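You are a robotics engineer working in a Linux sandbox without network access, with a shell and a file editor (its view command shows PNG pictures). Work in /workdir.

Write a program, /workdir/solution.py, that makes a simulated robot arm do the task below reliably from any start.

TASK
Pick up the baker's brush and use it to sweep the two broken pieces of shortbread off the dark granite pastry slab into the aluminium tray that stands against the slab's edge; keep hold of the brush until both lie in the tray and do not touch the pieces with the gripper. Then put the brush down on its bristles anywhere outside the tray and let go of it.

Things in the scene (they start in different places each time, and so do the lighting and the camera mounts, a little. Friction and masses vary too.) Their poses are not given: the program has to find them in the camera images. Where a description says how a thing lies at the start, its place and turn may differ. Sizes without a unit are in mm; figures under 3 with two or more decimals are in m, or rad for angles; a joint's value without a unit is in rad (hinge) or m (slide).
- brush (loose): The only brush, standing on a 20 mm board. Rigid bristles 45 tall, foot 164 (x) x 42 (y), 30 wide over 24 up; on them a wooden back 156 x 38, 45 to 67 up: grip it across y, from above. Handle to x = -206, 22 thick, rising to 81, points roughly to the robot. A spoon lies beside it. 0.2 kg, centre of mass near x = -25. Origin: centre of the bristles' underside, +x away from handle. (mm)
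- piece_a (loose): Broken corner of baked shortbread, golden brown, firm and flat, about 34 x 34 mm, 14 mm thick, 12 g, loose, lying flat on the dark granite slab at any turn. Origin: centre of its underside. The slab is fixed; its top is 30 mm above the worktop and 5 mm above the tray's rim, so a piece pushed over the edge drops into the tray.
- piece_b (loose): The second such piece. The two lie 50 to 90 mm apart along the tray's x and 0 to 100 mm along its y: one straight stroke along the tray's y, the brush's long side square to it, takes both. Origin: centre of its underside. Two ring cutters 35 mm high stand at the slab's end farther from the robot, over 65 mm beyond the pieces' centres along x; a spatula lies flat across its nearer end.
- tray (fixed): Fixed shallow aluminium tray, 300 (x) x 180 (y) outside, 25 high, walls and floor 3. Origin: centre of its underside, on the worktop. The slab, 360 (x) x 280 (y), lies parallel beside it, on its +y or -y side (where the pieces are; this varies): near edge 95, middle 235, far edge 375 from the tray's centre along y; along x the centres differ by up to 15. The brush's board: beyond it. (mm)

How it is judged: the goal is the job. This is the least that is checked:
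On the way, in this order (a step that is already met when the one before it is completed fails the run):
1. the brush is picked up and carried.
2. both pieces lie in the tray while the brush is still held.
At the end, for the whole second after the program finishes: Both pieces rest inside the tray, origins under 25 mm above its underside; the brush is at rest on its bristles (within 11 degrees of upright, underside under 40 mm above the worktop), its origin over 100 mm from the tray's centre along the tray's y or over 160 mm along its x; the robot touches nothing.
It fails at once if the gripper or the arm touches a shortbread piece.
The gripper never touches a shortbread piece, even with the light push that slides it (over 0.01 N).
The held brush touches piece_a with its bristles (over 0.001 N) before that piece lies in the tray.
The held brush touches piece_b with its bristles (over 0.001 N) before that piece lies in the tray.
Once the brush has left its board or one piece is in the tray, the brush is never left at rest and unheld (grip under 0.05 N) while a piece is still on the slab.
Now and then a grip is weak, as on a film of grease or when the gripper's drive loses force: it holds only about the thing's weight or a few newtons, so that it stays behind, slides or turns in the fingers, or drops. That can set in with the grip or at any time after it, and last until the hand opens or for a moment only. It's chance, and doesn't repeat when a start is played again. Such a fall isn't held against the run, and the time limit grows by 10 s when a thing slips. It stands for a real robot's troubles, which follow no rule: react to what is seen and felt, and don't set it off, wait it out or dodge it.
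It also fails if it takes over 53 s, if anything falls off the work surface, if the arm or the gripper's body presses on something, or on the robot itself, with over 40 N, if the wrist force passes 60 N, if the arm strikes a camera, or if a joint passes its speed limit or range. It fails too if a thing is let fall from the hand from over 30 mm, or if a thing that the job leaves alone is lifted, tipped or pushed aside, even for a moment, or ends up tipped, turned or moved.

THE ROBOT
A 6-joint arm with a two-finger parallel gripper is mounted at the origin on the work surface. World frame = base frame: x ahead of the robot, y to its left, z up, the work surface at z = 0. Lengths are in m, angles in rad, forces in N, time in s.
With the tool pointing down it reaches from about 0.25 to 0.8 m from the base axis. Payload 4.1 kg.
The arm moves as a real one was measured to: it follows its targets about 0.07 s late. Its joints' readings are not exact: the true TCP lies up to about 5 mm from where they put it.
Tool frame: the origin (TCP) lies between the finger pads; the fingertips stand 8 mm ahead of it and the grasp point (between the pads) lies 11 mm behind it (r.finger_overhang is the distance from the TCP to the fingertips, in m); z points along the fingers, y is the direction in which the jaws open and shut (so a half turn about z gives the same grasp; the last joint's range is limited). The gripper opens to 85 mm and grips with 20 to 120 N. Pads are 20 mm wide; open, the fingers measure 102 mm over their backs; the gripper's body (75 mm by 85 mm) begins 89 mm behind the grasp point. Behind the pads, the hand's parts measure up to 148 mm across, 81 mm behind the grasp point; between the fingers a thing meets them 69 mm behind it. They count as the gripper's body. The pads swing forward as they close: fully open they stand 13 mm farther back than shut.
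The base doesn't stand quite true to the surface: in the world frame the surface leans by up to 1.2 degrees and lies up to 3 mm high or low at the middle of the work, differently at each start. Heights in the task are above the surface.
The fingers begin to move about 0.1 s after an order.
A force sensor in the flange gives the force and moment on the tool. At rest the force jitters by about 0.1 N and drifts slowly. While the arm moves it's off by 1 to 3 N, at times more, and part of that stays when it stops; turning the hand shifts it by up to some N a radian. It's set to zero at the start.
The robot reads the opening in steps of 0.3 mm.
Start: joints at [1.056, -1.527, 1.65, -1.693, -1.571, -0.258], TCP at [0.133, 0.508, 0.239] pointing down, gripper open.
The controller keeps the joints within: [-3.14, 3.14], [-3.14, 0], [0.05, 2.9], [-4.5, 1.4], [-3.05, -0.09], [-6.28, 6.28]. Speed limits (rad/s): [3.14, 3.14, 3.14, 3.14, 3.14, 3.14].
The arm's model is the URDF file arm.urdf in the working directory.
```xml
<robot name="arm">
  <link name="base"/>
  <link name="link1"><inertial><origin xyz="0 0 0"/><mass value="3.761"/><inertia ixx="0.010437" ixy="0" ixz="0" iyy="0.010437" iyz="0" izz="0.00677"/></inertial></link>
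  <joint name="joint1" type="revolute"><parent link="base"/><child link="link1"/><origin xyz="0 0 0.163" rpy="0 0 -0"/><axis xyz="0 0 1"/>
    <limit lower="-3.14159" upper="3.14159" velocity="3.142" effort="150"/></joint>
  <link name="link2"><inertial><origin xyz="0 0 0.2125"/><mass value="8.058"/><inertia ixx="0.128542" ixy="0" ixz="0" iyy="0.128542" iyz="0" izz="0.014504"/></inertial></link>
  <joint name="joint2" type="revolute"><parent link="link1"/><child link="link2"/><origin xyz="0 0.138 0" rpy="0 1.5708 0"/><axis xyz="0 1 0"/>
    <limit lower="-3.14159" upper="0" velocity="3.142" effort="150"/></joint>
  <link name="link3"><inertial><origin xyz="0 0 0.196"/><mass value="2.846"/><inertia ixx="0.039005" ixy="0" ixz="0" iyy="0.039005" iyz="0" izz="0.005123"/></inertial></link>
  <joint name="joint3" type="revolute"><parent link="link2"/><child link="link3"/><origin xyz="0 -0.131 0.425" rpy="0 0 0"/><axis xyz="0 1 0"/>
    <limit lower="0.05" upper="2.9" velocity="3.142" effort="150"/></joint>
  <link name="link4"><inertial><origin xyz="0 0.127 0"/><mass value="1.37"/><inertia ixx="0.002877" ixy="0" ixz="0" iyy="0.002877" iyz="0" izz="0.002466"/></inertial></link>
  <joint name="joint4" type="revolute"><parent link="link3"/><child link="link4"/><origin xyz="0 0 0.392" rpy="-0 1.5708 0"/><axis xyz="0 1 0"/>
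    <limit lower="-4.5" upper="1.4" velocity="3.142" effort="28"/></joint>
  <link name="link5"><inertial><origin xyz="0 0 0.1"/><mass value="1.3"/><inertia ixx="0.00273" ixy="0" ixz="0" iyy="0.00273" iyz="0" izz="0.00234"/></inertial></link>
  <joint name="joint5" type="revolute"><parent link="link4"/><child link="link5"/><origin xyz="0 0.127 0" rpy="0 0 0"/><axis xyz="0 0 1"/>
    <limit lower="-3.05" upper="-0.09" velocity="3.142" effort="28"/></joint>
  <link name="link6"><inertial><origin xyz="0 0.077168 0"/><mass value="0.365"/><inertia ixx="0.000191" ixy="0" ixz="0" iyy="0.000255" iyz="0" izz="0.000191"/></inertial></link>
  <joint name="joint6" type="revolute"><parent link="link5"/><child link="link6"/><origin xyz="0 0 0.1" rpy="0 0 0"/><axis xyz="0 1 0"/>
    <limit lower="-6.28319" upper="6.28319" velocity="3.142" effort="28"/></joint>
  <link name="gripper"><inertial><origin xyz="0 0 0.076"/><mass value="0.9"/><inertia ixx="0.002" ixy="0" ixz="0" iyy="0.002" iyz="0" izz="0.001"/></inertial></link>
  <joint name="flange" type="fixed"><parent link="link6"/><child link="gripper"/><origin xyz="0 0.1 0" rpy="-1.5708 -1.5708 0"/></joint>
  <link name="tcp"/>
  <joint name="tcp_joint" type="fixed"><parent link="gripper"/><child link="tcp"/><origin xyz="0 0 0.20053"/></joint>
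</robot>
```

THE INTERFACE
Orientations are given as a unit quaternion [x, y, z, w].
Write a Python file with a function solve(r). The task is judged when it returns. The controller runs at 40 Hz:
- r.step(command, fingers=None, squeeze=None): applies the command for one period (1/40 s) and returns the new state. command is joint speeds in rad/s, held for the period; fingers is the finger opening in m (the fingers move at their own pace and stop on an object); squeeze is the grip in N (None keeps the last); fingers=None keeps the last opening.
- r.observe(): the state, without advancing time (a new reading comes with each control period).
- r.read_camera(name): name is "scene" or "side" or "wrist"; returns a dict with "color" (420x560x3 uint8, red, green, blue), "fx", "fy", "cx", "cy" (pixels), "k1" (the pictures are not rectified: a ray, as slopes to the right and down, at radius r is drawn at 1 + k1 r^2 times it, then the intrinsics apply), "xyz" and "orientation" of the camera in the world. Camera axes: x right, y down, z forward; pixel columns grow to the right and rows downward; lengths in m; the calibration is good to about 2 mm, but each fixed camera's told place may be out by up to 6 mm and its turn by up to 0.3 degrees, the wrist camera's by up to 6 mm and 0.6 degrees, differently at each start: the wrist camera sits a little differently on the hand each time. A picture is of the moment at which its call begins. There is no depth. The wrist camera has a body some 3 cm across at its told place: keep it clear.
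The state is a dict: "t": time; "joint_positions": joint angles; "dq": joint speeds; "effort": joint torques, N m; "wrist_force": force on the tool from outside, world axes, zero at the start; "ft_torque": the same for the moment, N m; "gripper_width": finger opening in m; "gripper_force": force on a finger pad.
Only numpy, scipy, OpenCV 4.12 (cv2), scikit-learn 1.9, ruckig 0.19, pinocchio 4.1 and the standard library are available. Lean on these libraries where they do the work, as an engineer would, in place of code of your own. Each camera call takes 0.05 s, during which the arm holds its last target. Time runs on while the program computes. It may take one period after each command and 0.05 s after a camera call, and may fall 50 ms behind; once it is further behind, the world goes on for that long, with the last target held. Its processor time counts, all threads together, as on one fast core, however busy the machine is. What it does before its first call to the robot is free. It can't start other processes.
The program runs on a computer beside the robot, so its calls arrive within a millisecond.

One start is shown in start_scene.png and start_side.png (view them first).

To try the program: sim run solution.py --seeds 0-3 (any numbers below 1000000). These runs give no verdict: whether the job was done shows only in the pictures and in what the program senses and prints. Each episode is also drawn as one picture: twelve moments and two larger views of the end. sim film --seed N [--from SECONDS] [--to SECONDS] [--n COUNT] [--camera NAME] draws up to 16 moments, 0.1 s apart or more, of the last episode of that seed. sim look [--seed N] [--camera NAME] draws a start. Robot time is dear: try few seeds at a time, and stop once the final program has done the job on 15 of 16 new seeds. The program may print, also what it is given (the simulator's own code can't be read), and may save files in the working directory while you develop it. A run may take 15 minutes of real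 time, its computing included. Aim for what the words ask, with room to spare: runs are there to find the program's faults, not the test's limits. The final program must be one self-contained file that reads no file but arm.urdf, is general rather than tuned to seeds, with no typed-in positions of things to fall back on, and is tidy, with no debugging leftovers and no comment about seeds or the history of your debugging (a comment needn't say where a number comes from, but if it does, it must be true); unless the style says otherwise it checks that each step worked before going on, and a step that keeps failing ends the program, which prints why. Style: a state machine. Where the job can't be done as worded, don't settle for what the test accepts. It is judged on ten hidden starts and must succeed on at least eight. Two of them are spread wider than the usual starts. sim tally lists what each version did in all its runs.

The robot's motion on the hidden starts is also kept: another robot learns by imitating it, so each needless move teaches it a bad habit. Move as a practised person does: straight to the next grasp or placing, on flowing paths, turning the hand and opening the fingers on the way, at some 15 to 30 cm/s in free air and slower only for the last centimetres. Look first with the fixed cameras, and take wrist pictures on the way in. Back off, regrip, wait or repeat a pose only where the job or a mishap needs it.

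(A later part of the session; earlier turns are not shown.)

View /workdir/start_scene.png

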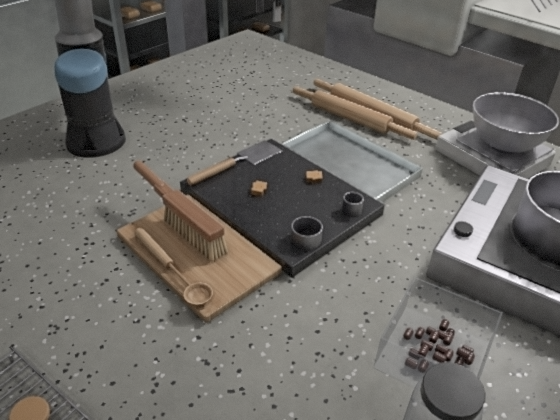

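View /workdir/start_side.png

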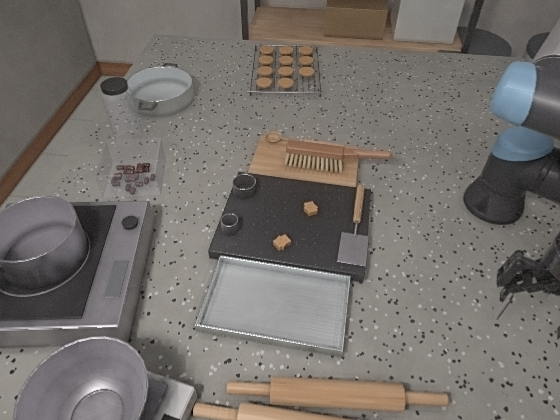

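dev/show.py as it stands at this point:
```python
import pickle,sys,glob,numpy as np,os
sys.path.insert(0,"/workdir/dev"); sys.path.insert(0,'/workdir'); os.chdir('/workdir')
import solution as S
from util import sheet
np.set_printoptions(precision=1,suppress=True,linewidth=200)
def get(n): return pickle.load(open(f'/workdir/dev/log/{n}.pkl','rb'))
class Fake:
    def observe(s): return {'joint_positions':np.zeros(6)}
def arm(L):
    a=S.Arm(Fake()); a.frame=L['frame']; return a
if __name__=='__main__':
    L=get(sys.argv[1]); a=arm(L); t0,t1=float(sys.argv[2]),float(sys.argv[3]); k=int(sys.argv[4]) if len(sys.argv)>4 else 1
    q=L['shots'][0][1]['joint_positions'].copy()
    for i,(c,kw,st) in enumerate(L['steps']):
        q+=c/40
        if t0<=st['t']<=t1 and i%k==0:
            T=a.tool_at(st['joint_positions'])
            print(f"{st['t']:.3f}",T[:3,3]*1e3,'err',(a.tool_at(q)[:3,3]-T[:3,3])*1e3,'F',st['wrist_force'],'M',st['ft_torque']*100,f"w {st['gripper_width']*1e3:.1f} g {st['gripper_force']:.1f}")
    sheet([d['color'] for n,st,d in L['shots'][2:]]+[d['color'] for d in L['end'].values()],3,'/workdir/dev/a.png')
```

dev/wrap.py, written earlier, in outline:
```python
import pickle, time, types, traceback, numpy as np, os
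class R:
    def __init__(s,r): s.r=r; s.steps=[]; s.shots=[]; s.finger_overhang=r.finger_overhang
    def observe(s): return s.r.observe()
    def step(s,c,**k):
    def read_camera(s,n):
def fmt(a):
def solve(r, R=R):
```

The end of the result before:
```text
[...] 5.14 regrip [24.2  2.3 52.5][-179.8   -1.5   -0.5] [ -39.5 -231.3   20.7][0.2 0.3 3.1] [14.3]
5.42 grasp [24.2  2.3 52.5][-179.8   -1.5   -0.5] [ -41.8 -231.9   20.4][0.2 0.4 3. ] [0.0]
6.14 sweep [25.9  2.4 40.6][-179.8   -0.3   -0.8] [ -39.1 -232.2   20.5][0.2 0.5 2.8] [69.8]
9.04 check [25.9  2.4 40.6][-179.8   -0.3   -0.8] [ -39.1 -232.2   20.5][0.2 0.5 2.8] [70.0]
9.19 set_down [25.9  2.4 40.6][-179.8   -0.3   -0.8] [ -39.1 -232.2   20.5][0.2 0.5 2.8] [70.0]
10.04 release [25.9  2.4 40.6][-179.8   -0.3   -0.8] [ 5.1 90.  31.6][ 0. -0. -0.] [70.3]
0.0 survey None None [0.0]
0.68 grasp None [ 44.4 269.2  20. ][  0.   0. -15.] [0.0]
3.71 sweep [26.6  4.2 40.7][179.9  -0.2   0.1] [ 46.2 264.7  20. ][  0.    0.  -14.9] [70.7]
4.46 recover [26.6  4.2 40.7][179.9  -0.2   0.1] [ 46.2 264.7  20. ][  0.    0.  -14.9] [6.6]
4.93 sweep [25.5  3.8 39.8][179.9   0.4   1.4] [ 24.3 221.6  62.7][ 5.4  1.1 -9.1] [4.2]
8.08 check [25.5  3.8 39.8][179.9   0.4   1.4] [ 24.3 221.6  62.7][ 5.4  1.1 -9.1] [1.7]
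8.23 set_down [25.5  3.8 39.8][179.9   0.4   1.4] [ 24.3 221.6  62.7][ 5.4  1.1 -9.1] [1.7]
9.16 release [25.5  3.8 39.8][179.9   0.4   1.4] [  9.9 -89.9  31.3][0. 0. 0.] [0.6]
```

```bash
cd /workdir; python -m pyflakes solution.py; awk 'length>120' solution.py; sim run solution.py --seeds 1000-1007 | tee dev/f1.txt | grep -v printed
```

```text
seed 1000: ran (11.71 s, 0.43 s of it while the program computed)
  peaks (forces smoothed over 0.04 s; joint_speed as a share of its limit): {'wrist_N': 17.38, 'joint_speed': 0.35}
      4.0 s: the grip weakened or slipped, or the brush met something
      8.2 s: 2 in the tray, 0 on the slab
     10.3 s: both pieces are in the tray and the brush stands on the slab
seed 1001: ran (9.96 s, 0.46 s of it while the program computed)
  peaks (forces smoothed over 0.04 s; joint_speed as a share of its limit): {'wrist_N': 13.01, 'joint_speed': 0.19}
      6.4 s: 2 in the tray, 0 on the slab
      8.6 s: both pieces are in the tray and the brush stands on the slab
seed 1002: ran (12.89 s, 0.34 s of it while the program computed)
  peaks (forces smoothed over 0.04 s; joint_speed as a share of its limit): {'wrist_N': 13.28, 'joint_speed': 0.28}
      5.0 s: the grip weakened or slipped, or the brush met something
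      9.4 s: 2 in the tray, 0 on the slab
     11.5 s: both pieces are in the tray and the brush stands on the slab
seed 1003: ran (10.42 s, 0.33 s of it while the program computed)
  peaks (forces smoothed over 0.04 s; joint_speed as a share of its limit): {'wrist_N': 9.96, 'joint_speed': 0.34}
      7.1 s: 2 in the tray, 0 on the slab
      9.0 s: both pieces are in the tray and the brush stands on the slab
seed 1004: ran (11.19 s, 0.27 s of it while the program computed)
  peaks (forces smoothed over 0.04 s; joint_speed as a share of its limit): {'wrist_N': 12.4, 'joint_speed': 0.28}
      7.6 s: 2 in the tray, 0 on the slab
      9.8 s: both pieces are in the tray and the brush stands on the slab
seed 1005: ran (11.12 s, 0.42 s of it while the program computed)
  peaks (forces smoothed over 0.04 s; joint_speed as a share of its limit): {'wrist_N': 15.47, 'joint_speed': 0.29}
      7.6 s: 2 in the tray, 0 on the slab
      9.7 s: both pieces are in the tray and the brush stands on the slab
seed 1006: ran (11.32 s, 0.53 s of it while the program computed)
  peaks (forces smoothed over 0.04 s; joint_speed as a share of its limit): {'wrist_N': 9.63, 'joint_speed': 0.26}
      7.8 s: 2 in the tray, 0 on the slab
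      9.9 s: both pieces are in the tray and the brush stands on the slab
seed 1007: ran (10.88 s, 0.36 s of it while the program computed)
  peaks (forces smoothed over 0.04 s; joint_speed as a share of its limit): {'wrist_N': 9.3, 'joint_speed': 0.26}
      7.4 s: 2 in the tray, 0 on the slab
      9.5 s: both pieces are in the tray and the brush stands on the slab
seed 1000 drawn, picture: /workdir/pics/film_86_1000.png
seed 1001 drawn, picture: /workdir/pics/film_86_1001.png
seed 1002 drawn, picture: /workdir/pics/film_86_1002.png
seed 1003 drawn, picture: /workdir/pics/film_86_1003.png
seed 1004 drawn, picture: /workdir/pics/film_86_1004.png
seed 1005 drawn, picture: /workdir/pics/film_86_1005.png
seed 1006 drawn, picture: /workdir/pics/film_86_1006.png
seed 1007 drawn, picture: /workdir/pics/film_86_1007.png
8 run
```

```bash
cd /workdir; sim run solution.py --seeds 1008-1015 | tee dev/f2.txt | grep -v -E "printed|drawn"; sim film --seed 1000 --from 0 --to 11.6 --n 2 --camera scene; python -c "
import cv2,glob;print(cv2.imread(sorted(glob.glob('pics/part_*_1000.png'))[-1]).shape,cv2.imread('pics/film_86_1000.png').shape)"
```

View /workdir/pics/film_86_1000.png

```text
seed 1008: ran (11.72 s, 0.33 s of it while the program computed)
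  peaks (forces smoothed over 0.04 s; joint_speed as a share of its limit): {'wrist_N': 8.77, 'joint_speed': 0.32}
      5.5 s: the grip weakened or slipped, or the brush met something
      8.2 s: 2 in the tray, 0 on the slab
     10.3 s: both pieces are in the tray and the brush stands on the slab
seed 1009: ran (11.24 s, 0.44 s of it while the program computed)
  peaks (forces smoothed over 0.04 s; joint_speed as a share of its limit): {'wrist_N': 13.96, 'joint_speed': 0.53}
      7.7 s: 2 in the tray, 0 on the slab
      9.8 s: both pieces are in the tray and the brush stands on the slab
seed 1010: ran (11.06 s, 0.41 s of it while the program computed)
  peaks (forces smoothed over 0.04 s; joint_speed as a share of its limit): {'wrist_N': 10.73, 'joint_speed': 0.25}
      7.5 s: 2 in the tray, 0 on the slab
      9.7 s: both pieces are in the tray and the brush stands on the slab
seed 1011: ran (11.14 s, 0.39 s of it while the program computed)
  peaks (forces smoothed over 0.04 s; joint_speed as a share of its limit): {'wrist_N': 12.73, 'joint_speed': 0.28}
      7.6 s: 2 in the tray, 0 on the slab
      9.7 s: both pieces are in the tray and the brush stands on the slab
seed 1012: ran (16.57 s, 0.6 s of it while the program computed)
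  peaks (forces smoothed over 0.04 s; joint_speed as a share of its limit): {'wrist_N': 15.88, 'joint_speed': 0.49}
      4.7 s: the grip weakened or slipped, or the brush met something
      9.2 s: 2 in the tray, 0 on the slab
     11.3 s: the brush does not stand where it was put
     13.3 s: 2 in the tray, 0 on the slab
     15.2 s: both pieces are in the tray and the brush stands on the slab
seed 1013: ran (10.2 s, 0.25 s of it while the program computed)
  peaks (forces smoothed over 0.04 s; joint_speed as a share of its limit): {'wrist_N': 10.49, 'joint_speed': 0.19}
      6.6 s: 2 in the tray, 0 on the slab
      8.8 s: both pieces are in the tray and the brush stands on the slab
seed 1014: ran (10.87 s, 0.35 s of it while the program computed)
  peaks (forces smoothed over 0.04 s; joint_speed as a share of its limit): {'wrist_N': 8.57, 'joint_speed': 0.24}
      7.4 s: 2 in the tray, 0 on the slab
      9.5 s: both pieces are in the tray and the brush stands on the slab
seed 1015: ran (10.3 s, 0.25 s of it while the program computed)
  peaks (forces smoothed over 0.04 s; joint_speed as a share of its limit): {'wrist_N': 14.22, 'joint_speed': 0.37}
      6.8 s: 2 in the tray, 0 on the slab
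      8.9 s: both pieces are in the tray and the brush stands on the slab
8 run
picture: /workdir/pics/part_6_1000.png
(450, 1200, 3) (1125, 1200, 3)
```

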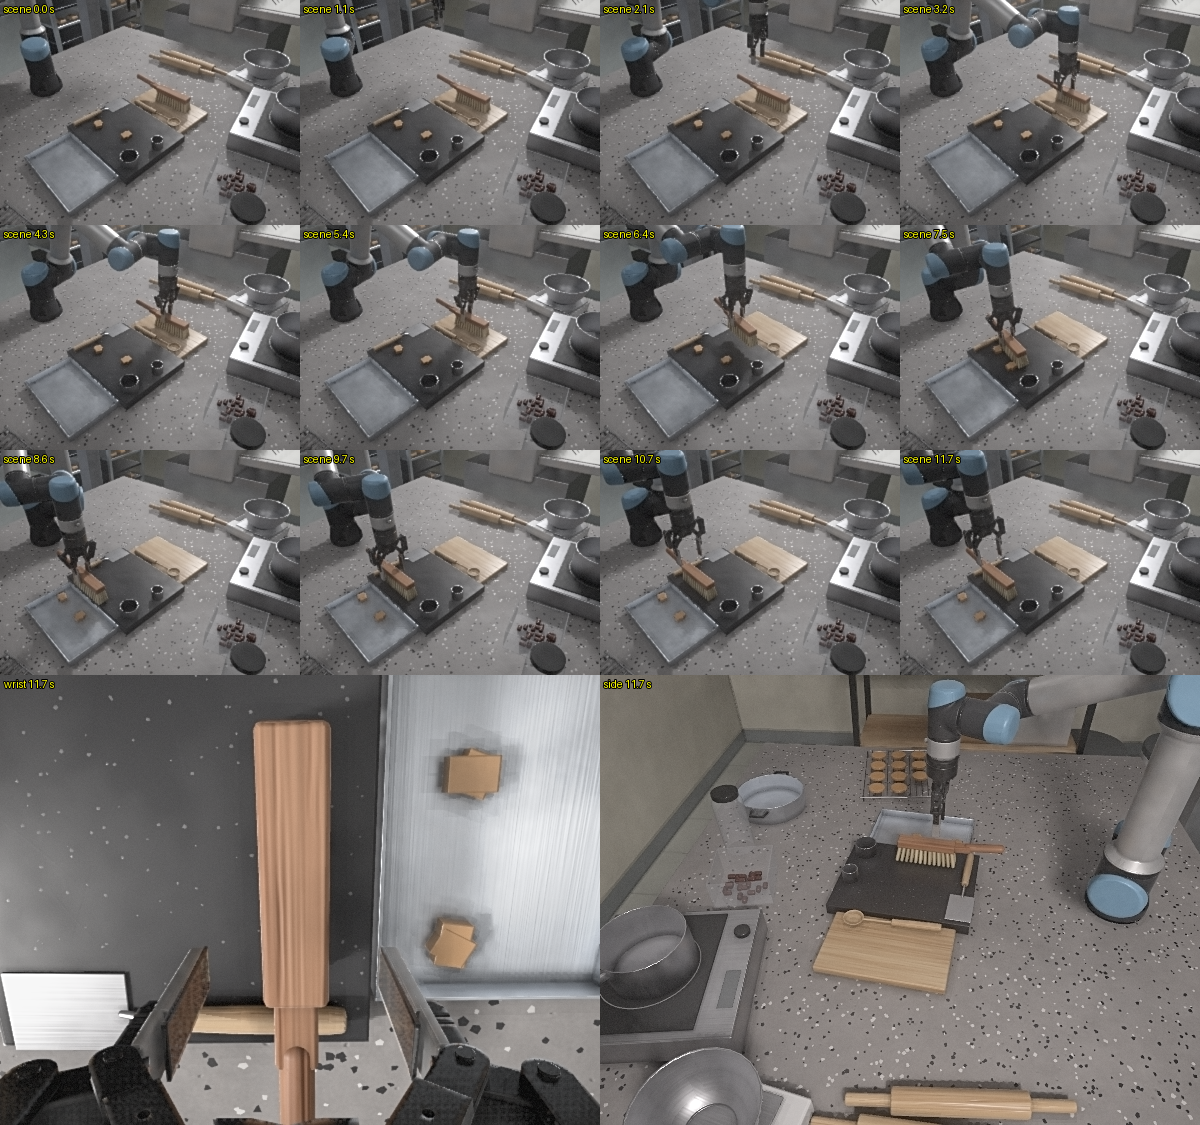

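```bash
cd /workdir; python - <<'E'
import cv2,glob,subprocess,re,numpy as np
t=open('dev/f1.txt').read()+open('dev/f2.txt').read(); T=dict(re.findall(r'seed (\d+): ran \(([\d.]+) s',t)); tiles=[]
for s,e in T.items():
    p=subprocess.run(f'sim film --seed {s} --from 0 --to {float(e)-0.05} --n 2 --camera scene',shell=True,capture_output=True,text=True).stdout.split()[-1]
    im=cv2.imread(p); a,b=[cv2.cvtColor(x,cv2.COLOR_BGR2GRAY) for x in (im[:,:600],im[:,600:])]
    d=np.dstack([b,b,a])[110:430,40:480]
    w=cv2.resize(cv2.imread(glob.glob(f'pics/film_*_{s}.png')[0])[675:,:600],(427,320))
    x=np.hstack([cv2.convertScaleAbs(d,alpha=1.3),w]); cv2.putText(x,s,(5,25),0,0.9,(0,255,255),2); tiles.append(x)
for k,n in ((0,'a'),(8,'b')): cv2.imwrite(f'dev/{n}.png',np.vstack([np.hstack(tiles[k+i:k+i+2]) for i in range(0,8,2)]))
E
sim film --seed 1012 --from 8.9 --to 11.9 --n 16 --camera wrist
```

View /workdir/dev/a.png

View /workdir/dev/b.png

```text
picture: /workdir/pics/part_23_1012.png
```

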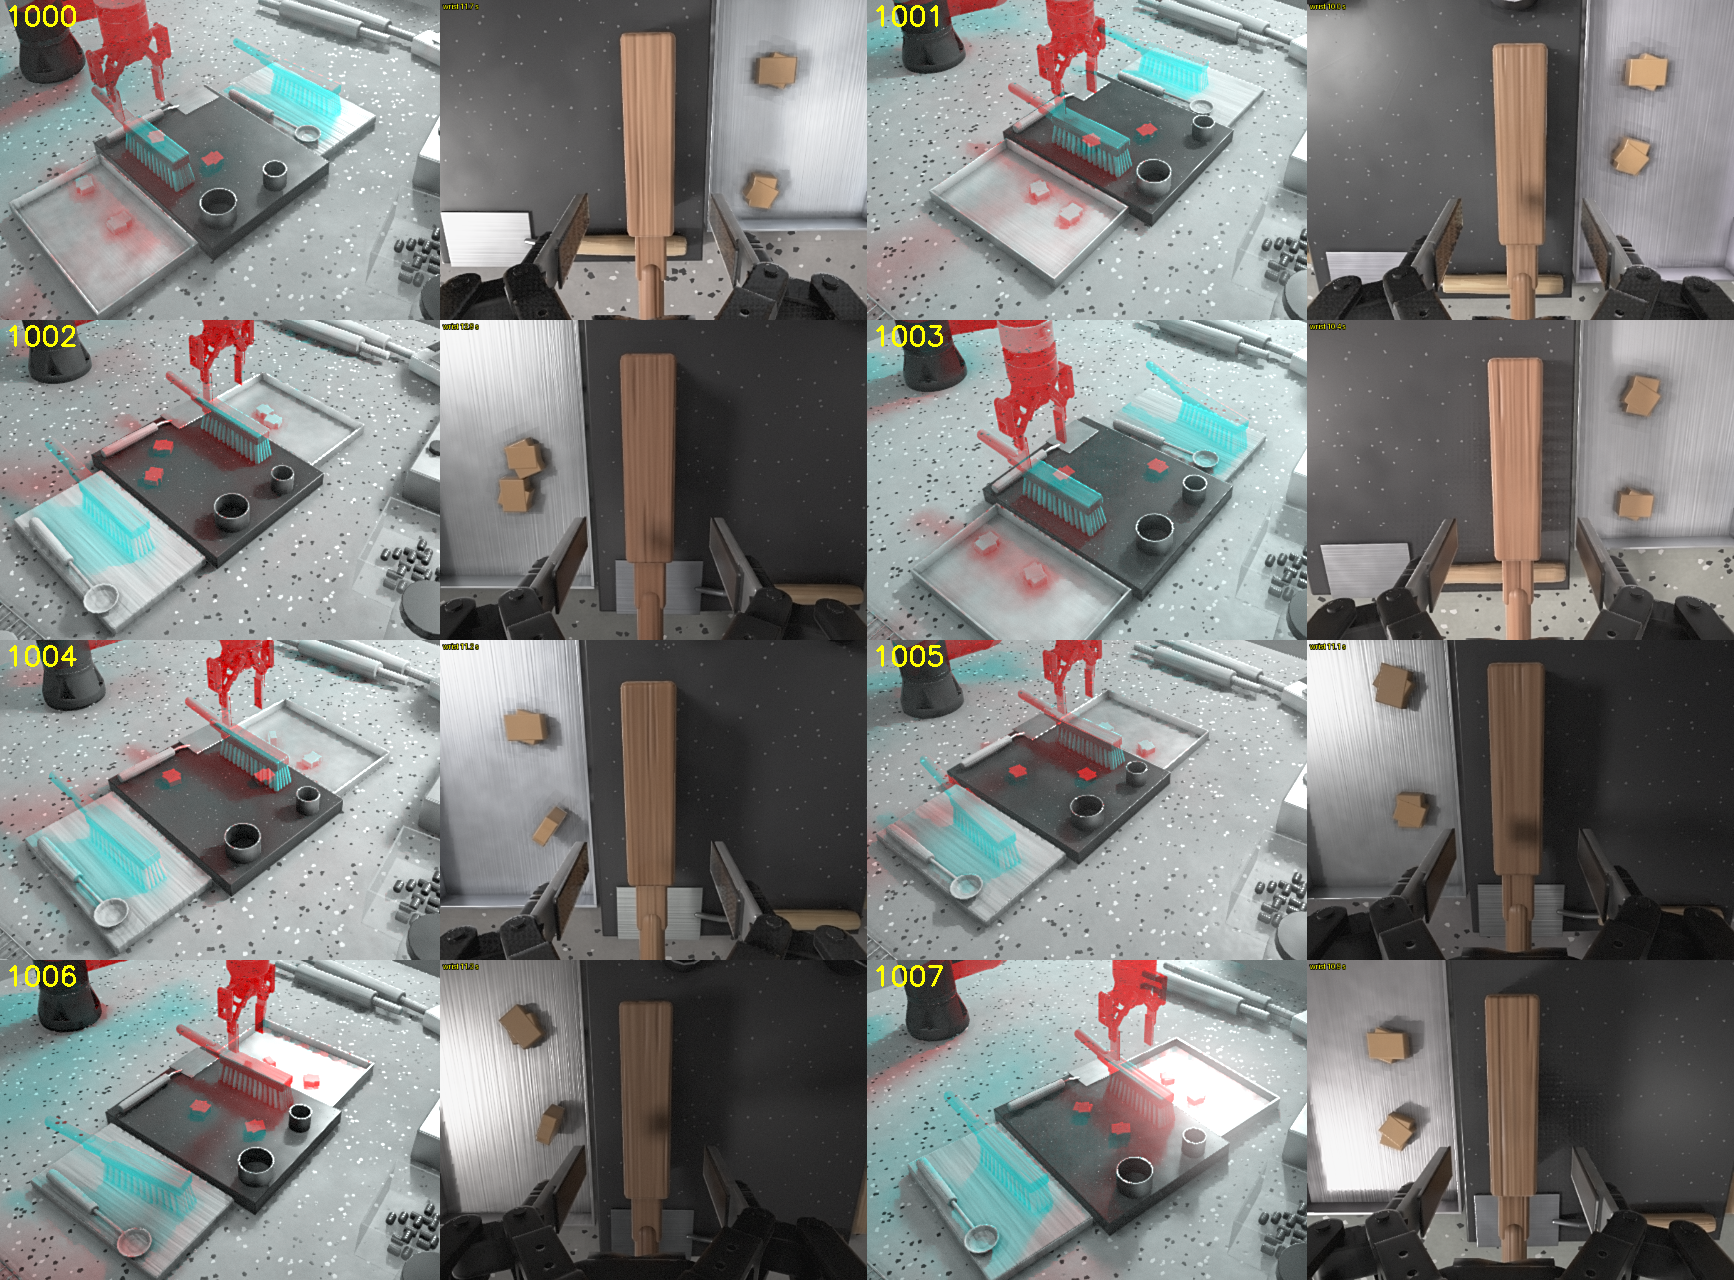

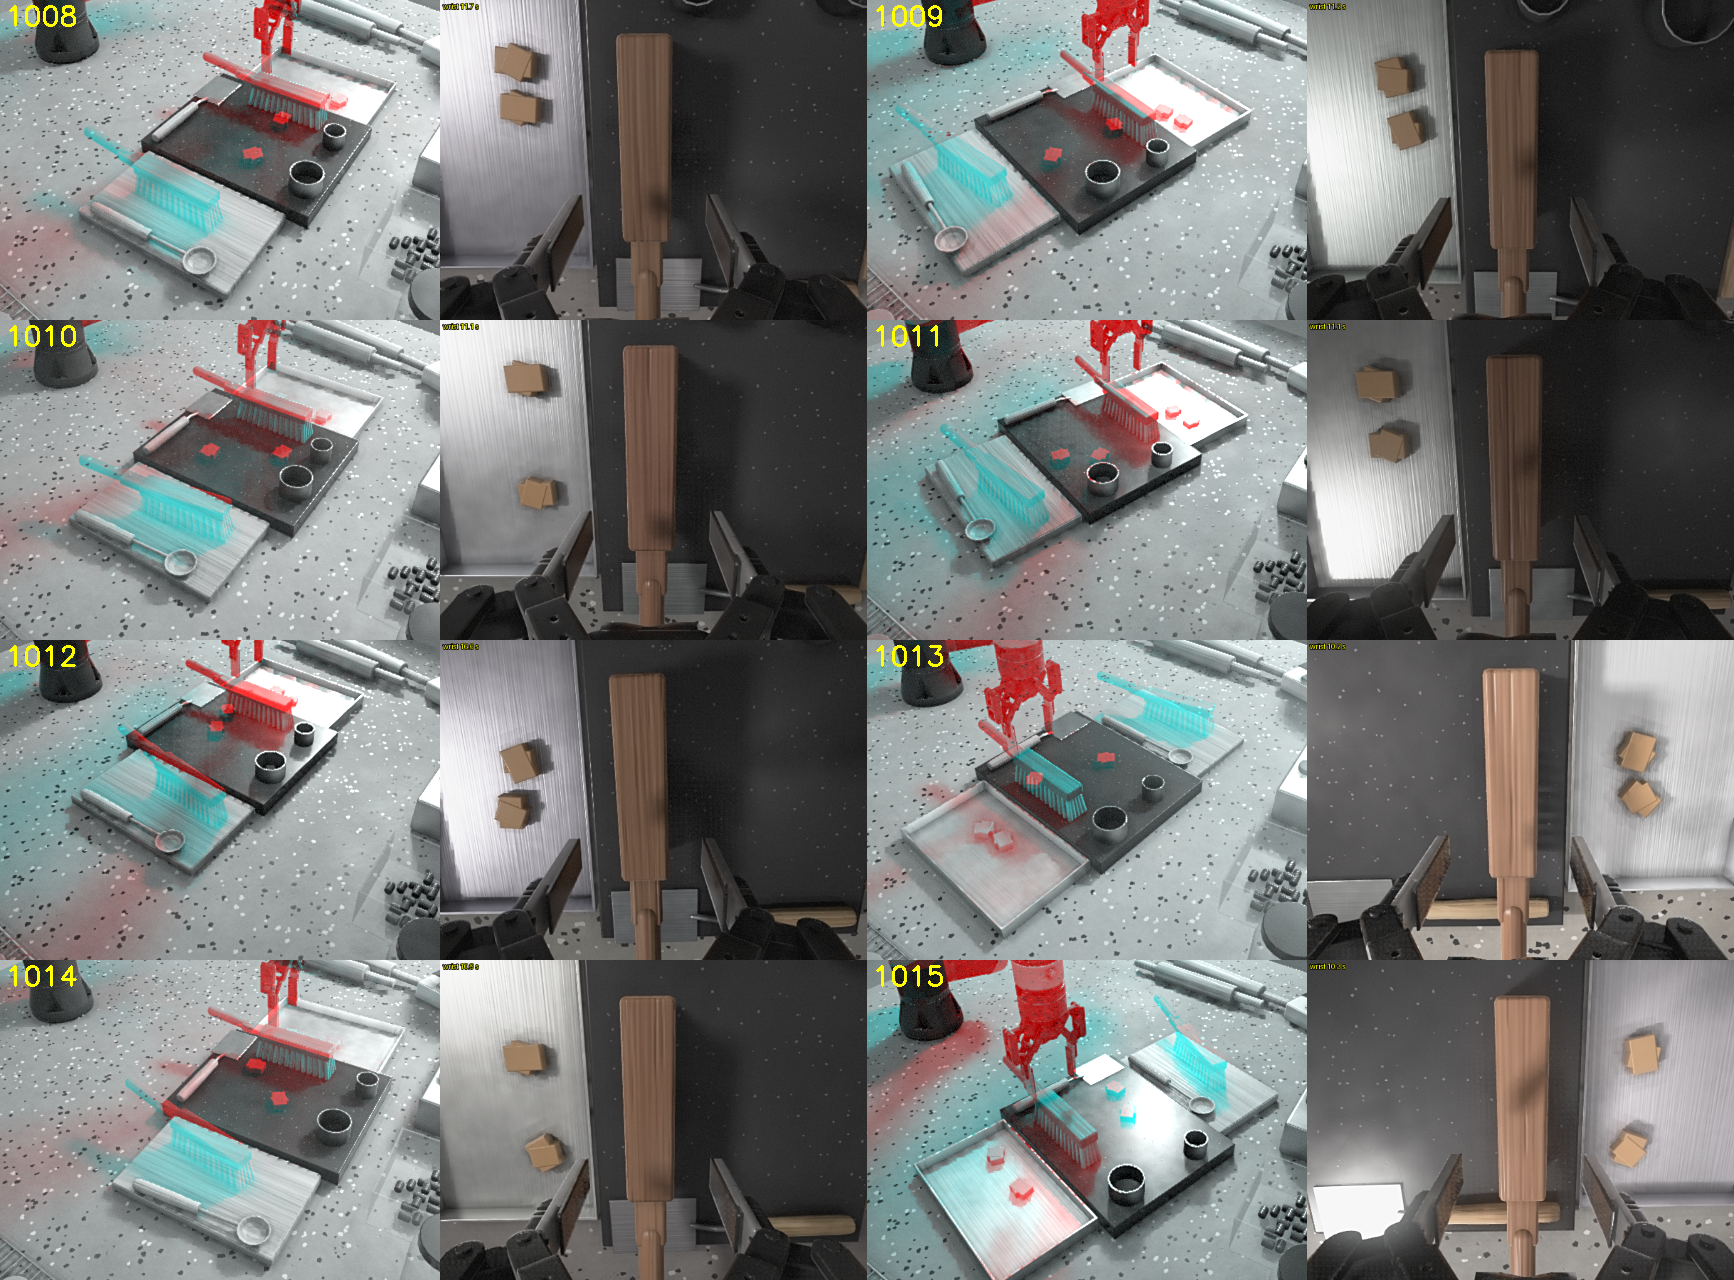

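View /workdir/pics/part_23_1012.png

```bash
cd /workdir; sim film --seed 1012 --from 4.3 --to 7.3 --n 16 --camera wrist; sim run dev/wrap.py --seeds 1012; sim tally | tail -8
```

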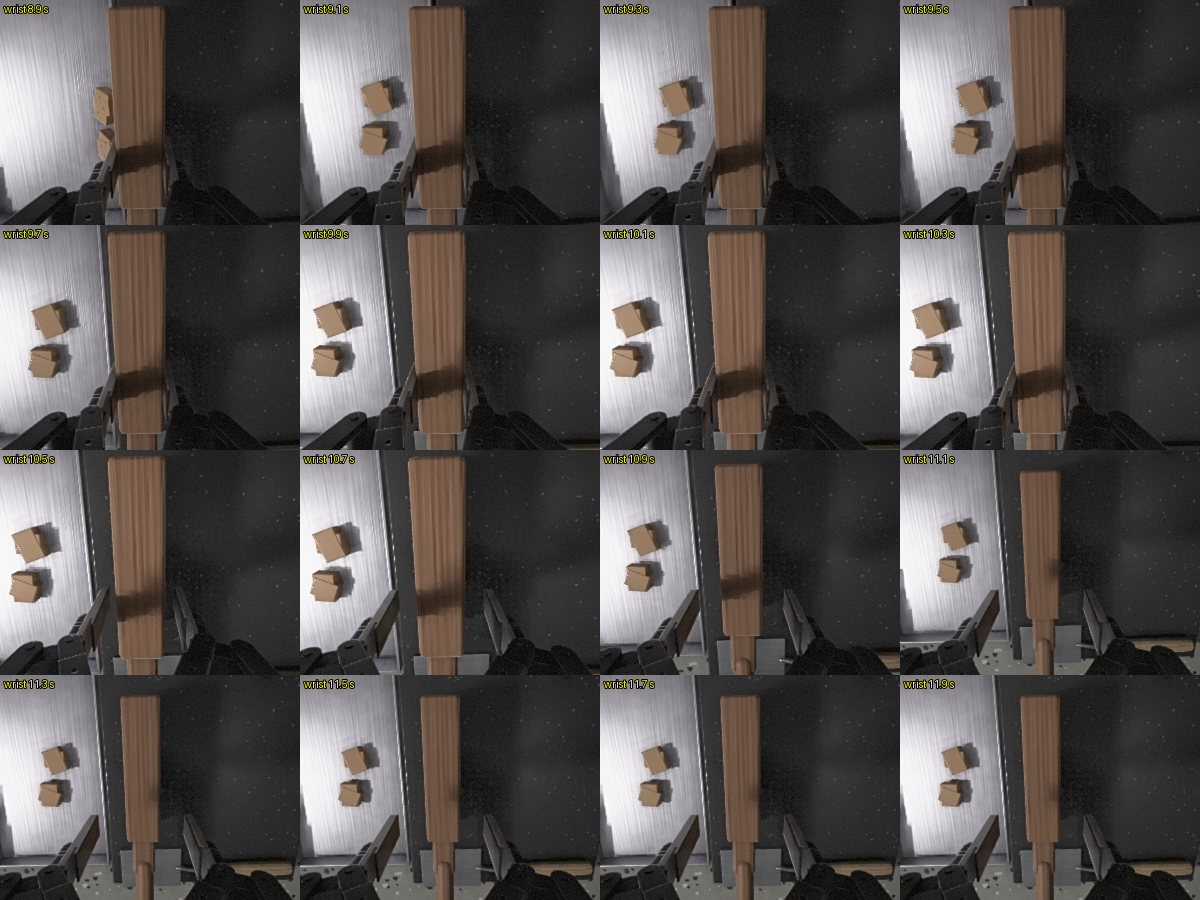

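```text
picture: /workdir/pics/part_24_1012.png
seed 1012: ran (11.03 s, 0.26 s of it while the program computed)
  peaks (forces smoothed over 0.04 s; joint_speed as a share of its limit): {'wrist_N': 13.18, 'joint_speed': 0.49}
  printed:
      7.3 s: 2 in the tray, 0 on the slab
      9.5 s: both pieces are in the tray and the brush stands on the slab
    states survey@0.0 grasp@0.4 sweep@4.1 check@7.3 set_down@7.5 release@8.5
    log 217116985
seed 1012 drawn, picture: /workdir/pics/film_95_1012.png
1 run
version 5, dev/fault.py: 1 runs, on seeds 32; peak wrist force 13 N, highest fall 2 mm, largest shift of a thing to be left alone 0 mm
version 6, dev/fault.py: 4 runs, on seeds 9,24,40; peak wrist force 62 N, highest fall 29 mm, largest shift of a thing to be left alone 0 mm
version 7, dev/wrap.py: 12 runs, on seeds 2,6,10,37,100-105,1012; peak wrist force 16 N, highest fall 4 mm, largest shift of a thing to be left alone 0 mm
version 8, dev/fault.py: 1 runs, on seeds 29; peak wrist force 11 N, highest fall 20 mm, largest shift of a thing to be left alone 0 mm
version 9, dev/fault.py: 1 runs, on seeds 20; peak wrist force 10 N, highest fall 31 mm, largest shift of a thing to be left alone 0 mm
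version 10, dev/fault.py: 1 runs, on seeds 20; peak wrist force 10 N, highest fall 2 mm, largest shift of a thing to be left alone 0 mm
version 11, dev/fault.py: 1 runs, on seeds 16; peak wrist force 11 N, highest fall 3 mm, largest shift of a thing to be left alone 0 mm
version 12, solution.py as it stands: 16 runs, on seeds 1000-1015; peak wrist force 17 N, highest fall 4 mm, largest shift of a thing to be left alone 0 mm
```

```bash
cd /workdir/dev; cat > t11.py <<'E'
from show import *
from wrap import fmt
rng=np.random.default_rng(0)
for n in sorted(glob.glob('/workdir/dev/log/*')):
    L=get(os.path.basename(n)[:-4])
    if not L['ev'] or L['ev'][-1][1]!='release' and L['ev'][-1][1]!='seek_brush': continue
    e=L['ev'][-1]; vs=[S.View(L['end'][c],*L['cams'][c]) for c in ('scene','side')]
    if e[1]=='seek_brush':
        T,_=S.find_brush(vs,S.Grid((-.3,.3),(-.4,.2),.004),0.0,np.radians(np.arange(-30,31,6)))
        print('  toppled',[round(S.fit_brush(vs,S.at_height(T,z)@S.pose((0,dy,0)),S.FLAT,(6,4,3))[1],2) for z in(.02,.03) for dy in (-.04,0,.04)]); continue
    a=[];b=[]
    for k in range(6):
        G=e[3]@S.pose(rng.normal(size=3)*0.002,rng.normal(size=3)*0.01)
        T,s=S.fit_brush(vs,G,S.NO_ROLL,(6,4,3)); a.append((s,abs(T[2,3]-.03)*1e3))
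        T,s=S.fit_brush(vs,S.flat_pose(*S.x_y_yaw(G),0.03),S.FLAT,(6,4,3)); b.append(s)
    print(n[-13:],f'5dof share {min(x[0] for x in a):.2f} dz {max(x[1] for x in a):.1f} | flat share {min(b):.2f}')
E
python t11.py
```

View /workdir/pics/part_24_1012.png

```text
215497957.pkl 5dof share 0.84 dz 0.9 | flat share 0.81
215670536.pkl 5dof share 0.82 dz 1.1 | flat share 0.81
215695721.pkl 5dof share 0.79 dz 0.1 | flat share 0.76
215718063.pkl 5dof share 0.85 dz 1.4 | flat share 0.83
215746079.pkl 5dof share 0.88 dz 0.2 | flat share 0.88
215960043.pkl 5dof share 0.81 dz 0.4 | flat share 0.79
215992755.pkl 5dof share 0.86 dz 1.0 | flat share 0.86
216030849.pkl 5dof share 0.85 dz 0.1 | flat share 0.81
  toppled [np.float64(0.05), np.float64(0.11), np.float64(0.18), np.float64(0.06), np.float64(0.13), np.float64(0.28)]
216118818.pkl 5dof share 0.88 dz 0.1 | flat share 0.89
216258075.pkl 5dof share 0.87 dz 0.8 | flat share 0.87
216260304.pkl 5dof share 0.82 dz 0.7 | flat share 0.84
216260784.pkl 5dof share 0.87 dz 0.6 | flat share 0.88
216270016.pkl 5dof share 0.82 dz 0.4 | flat share 0.79
216284275.pkl 5dof share 0.81 dz 1.3 | flat share 0.78
216287859.pkl 5dof share 0.87 dz 0.8 | flat share 0.85
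216381176.pkl 5dof share 0.86 dz 0.8 | flat share 0.85
216409031.pkl 5dof share 0.61 dz 0.4 | flat share 0.58
216434211.pkl 5dof share 0.67 dz 0.6 | flat share 0.65
216461216.pkl 5dof share 0.85 dz 0.9 | flat share 0.80
216484800.pkl 5dof share 0.70 dz 0.4 | flat share 0.74
216735254.pkl 5dof share 0.88 dz 0.7 | flat share 0.88
  toppled [np.float64(0.0), np.float64(0.21), np.float64(0.25), np.float64(0.04), np.float64(0.2), np.float64(0.29)]
  toppled [np.float64(0.17), np.float64(0.42), np.float64(0.43), np.float64(0.16), np.float64(0.29), np.float64(0.38)]
216876289.pkl 5dof share 0.85 dz 0.7 | flat share 0.81
216899785.pkl 5dof share 0.88 dz 0.9 | flat share 0.86
217116985.pkl 5dof share 0.80 dz 1.3 | flat share 0.71
```

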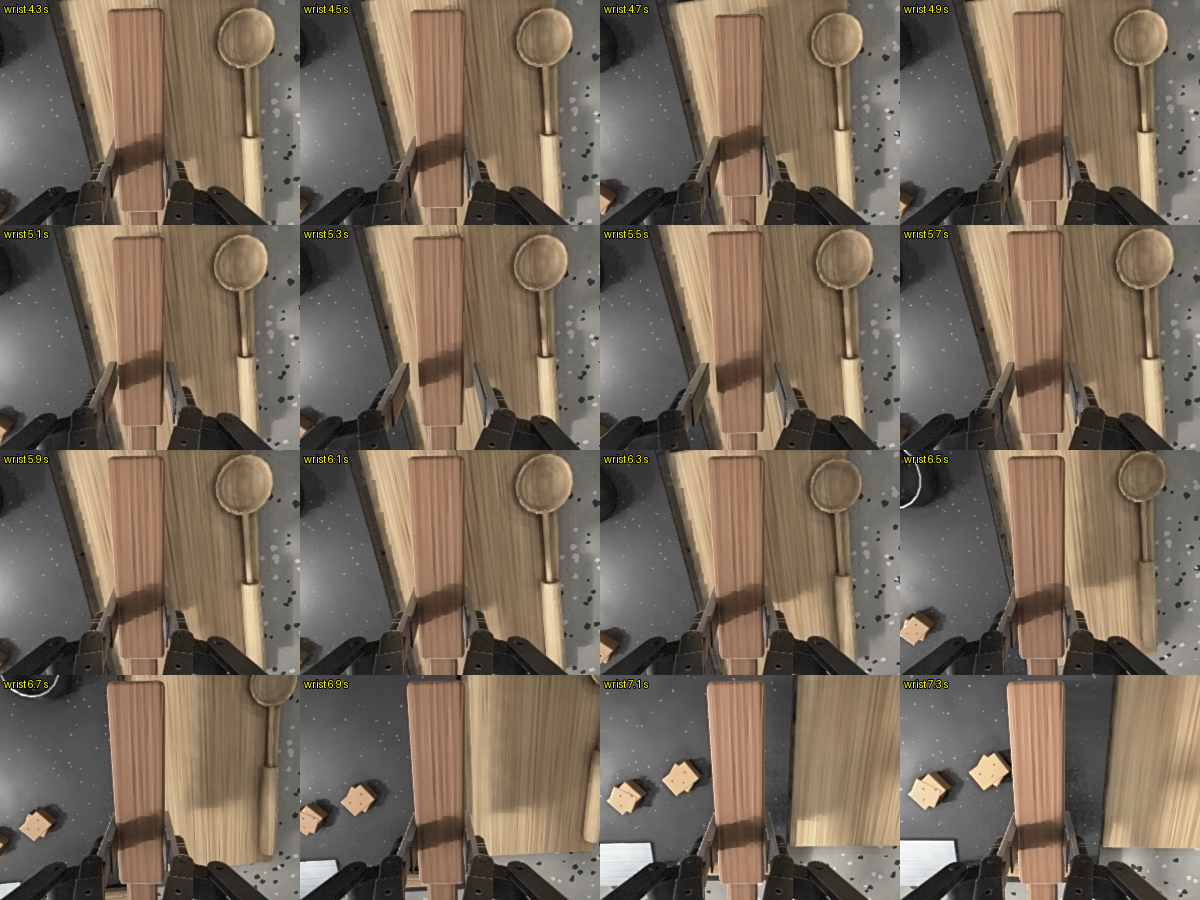

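```bash
cd /workdir/dev; cat > t12.py <<'E'
from show import *
from wrap import fmt
for n in sorted(glob.glob('/workdir/dev/log/*'))[2:]:
    L=get(os.path.basename(n)[:-4]); ev=L['ev']
    gs=[i for i,e in enumerate(ev[:-1]) if e[1] in('grasp',) and ev[i+1][1]=='sweep']
    if not gs or ev[-1][1]!='release' or any(e[1]=='recover' for e in ev[gs[-1]:]): continue
    e=ev[gs[-1]+1]; grip,mount=e[2],e[4]
    ws=[(st['t'],S.View(d,mount)) for m,st,d in L['shots'] if m=='wrist' and st['t']>e[0]-0.08]
    G=S.Grain(ws[0][1],grip); out=[]
    for t,v in ws[1:]:
        T,m=G.refine(v,grip); T2=G.locate(v,grip)
        out.append(f'{m:.2f}/{S.displacement(T,grip)*1e3:.1f}/'+('None' if T2 is None else f'{S.displacement(T2,grip)*1e3:.1f}'))
    print(n[-13:],*out)
E
python t12.py
```

```text
215670536.pkl 0.99/1.1/1.1 0.98/0.3/0.3 0.95/3.3/3.3 0.97/2.4/2.4
215695721.pkl 0.97/0.2/0.2 0.92/0.8/0.8 0.93/4.6/4.6 0.93/4.0/4.0
215718063.pkl 0.97/0.7/0.7 0.92/1.9/1.9 0.93/2.4/2.4 0.94/2.5/2.5
215746079.pkl 0.99/1.1/1.1 0.88/1.3/1.3 0.97/1.1/1.1 0.97/0.8/0.8 0.96/1.3/1.3 0.97/1.2/1.2 0.97/1.0/1.0
215960043.pkl 0.98/0.2/0.2 0.96/2.4/2.4 0.93/4.8/4.8 0.94/2.7/2.7
215992755.pkl 0.97/0.6/0.6 0.86/0.9/0.9 0.85/0.8/0.8 0.85/0.8/0.8
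216030849.pkl 0.94/0.9/0.9 0.92/1.6/1.6 0.93/1.5/1.5 0.94/1.8/1.8
216118818.pkl 0.72/0.6/0.6 0.68/2.4/2.4 0.68/1.6/1.5 0.68/1.5/1.5
216258075.pkl 0.99/0.0/0.0 0.98/0.6/0.6 0.98/0.8/0.8 0.98/1.0/1.0
216260304.pkl 0.99/0.3/0.3 0.98/0.3/0.3 0.97/1.0/1.0 0.98/0.9/0.9
216260784.pkl 0.98/0.4/0.4 0.82/0.9/0.9 0.83/1.6/1.6 0.85/1.2/1.2
216284275.pkl 0.98/0.3/0.3 0.98/0.3/0.3 0.96/0.7/0.7 0.95/0.7/0.7
216287859.pkl 0.98/1.2/1.2 0.95/2.3/2.3 0.96/1.8/1.8 0.96/2.4/2.4
216381176.pkl 0.99/0.4/0.4 0.98/0.3/0.3 0.98/1.7/1.7 0.98/1.6/1.6
216409031.pkl 0.99/0.5/0.5 0.97/0.5/0.5 0.95/0.9/0.9 0.96/0.7/0.7
216434211.pkl 0.98/0.4/0.4 0.97/0.6/0.6 0.93/0.6/0.6 0.94/0.7/0.7
216461216.pkl 0.99/0.3/0.3 0.97/0.9/0.9 0.96/1.8/1.8 0.96/0.7/0.7
216484800.pkl 0.99/0.0/0.0 0.99/0.4/0.4 0.99/0.1/0.1 0.98/0.1/0.1
216735254.pkl 0.98/0.3/0.3 0.97/0.7/0.7 0.97/0.8/0.8 0.97/0.6/0.6 0.97/0.9/0.9
216876289.pkl 0.97/1.0/1.0 0.93/2.3/2.3 0.87/2.3/2.3 0.89/1.7/1.7
217116985.pkl 0.99/0.1/0.1 0.97/0.8/0.8 0.96/1.9/1.9 0.96/1.2/1.2
```

```bash
cd /workdir && sim tally | tail -40; ls -la solution.py; python -m pyflakes solution.py; grep -n -i -E "seed|debug|open\(|imwrite|np\.save|np\.load" solution.py; grep -n "^import\|^from" solution.py
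```

```text
version 1, dev/capture.py: 50 runs, on seeds 0-49; peak wrist force 0 N, highest fall 0 mm, largest shift of a thing to be left alone 0 mm
version 2, dev/wrap.py: 6 runs, on seeds 0,3-4,12,44; peak wrist force 16 N, highest fall 3 mm, largest shift of a thing to be left alone 0 mm
version 3, dev/fault.py: 1 runs, on seeds 5; peak wrist force 12 N, highest fall 2 mm, largest shift of a thing to be left alone 0 mm
version 4, dev/fault.py: 1 runs, on seeds 13; peak wrist force 11 N, highest fall 4 mm, largest shift of a thing to be left alone 0 mm
version 5, dev/fault.py: 1 runs, on seeds 32; peak wrist force 13 N, highest fall 2 mm, largest shift of a thing to be left alone 0 mm
version 6, dev/fault.py: 4 runs, on seeds 9,24,40; peak wrist force 62 N, highest fall 29 mm, largest shift of a thing to be left alone 0 mm
version 7, dev/wrap.py: 12 runs, on seeds 2,6,10,37,100-105,1012; peak wrist force 16 N, highest fall 4 mm, largest shift of a thing to be left alone 0 mm
version 8, dev/fault.py: 1 runs, on seeds 29; peak wrist force 11 N, highest fall 20 mm, largest shift of a thing to be left alone 0 mm
version 9, dev/fault.py: 1 runs, on seeds 20; peak wrist force 10 N, highest fall 31 mm, largest shift of a thing to be left alone 0 mm
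version 10, dev/fault.py: 1 runs, on seeds 20; peak wrist force 10 N, highest fall 2 mm, largest shift of a thing to be left alone 0 mm
version 11, dev/fault.py: 1 runs, on seeds 16; peak wrist force 11 N, highest fall 3 mm, largest shift of a thing to be left alone 0 mm
version 12, solution.py as it stands: 16 runs, on seeds 1000-1015; peak wrist force 17 N, highest fall 4 mm, largest shift of a thing to be left alone 0 mm
-rw-r--r-- 1 agent agent 57286 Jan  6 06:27 solution.py
7:import itertools
8:from collections import Counter, namedtuple
10:import cv2
11:import numpy as np
12:import pinocchio as pin
13:from scipy.optimize import least_squares
14:from scipy.spatial.transform import Rotation
```

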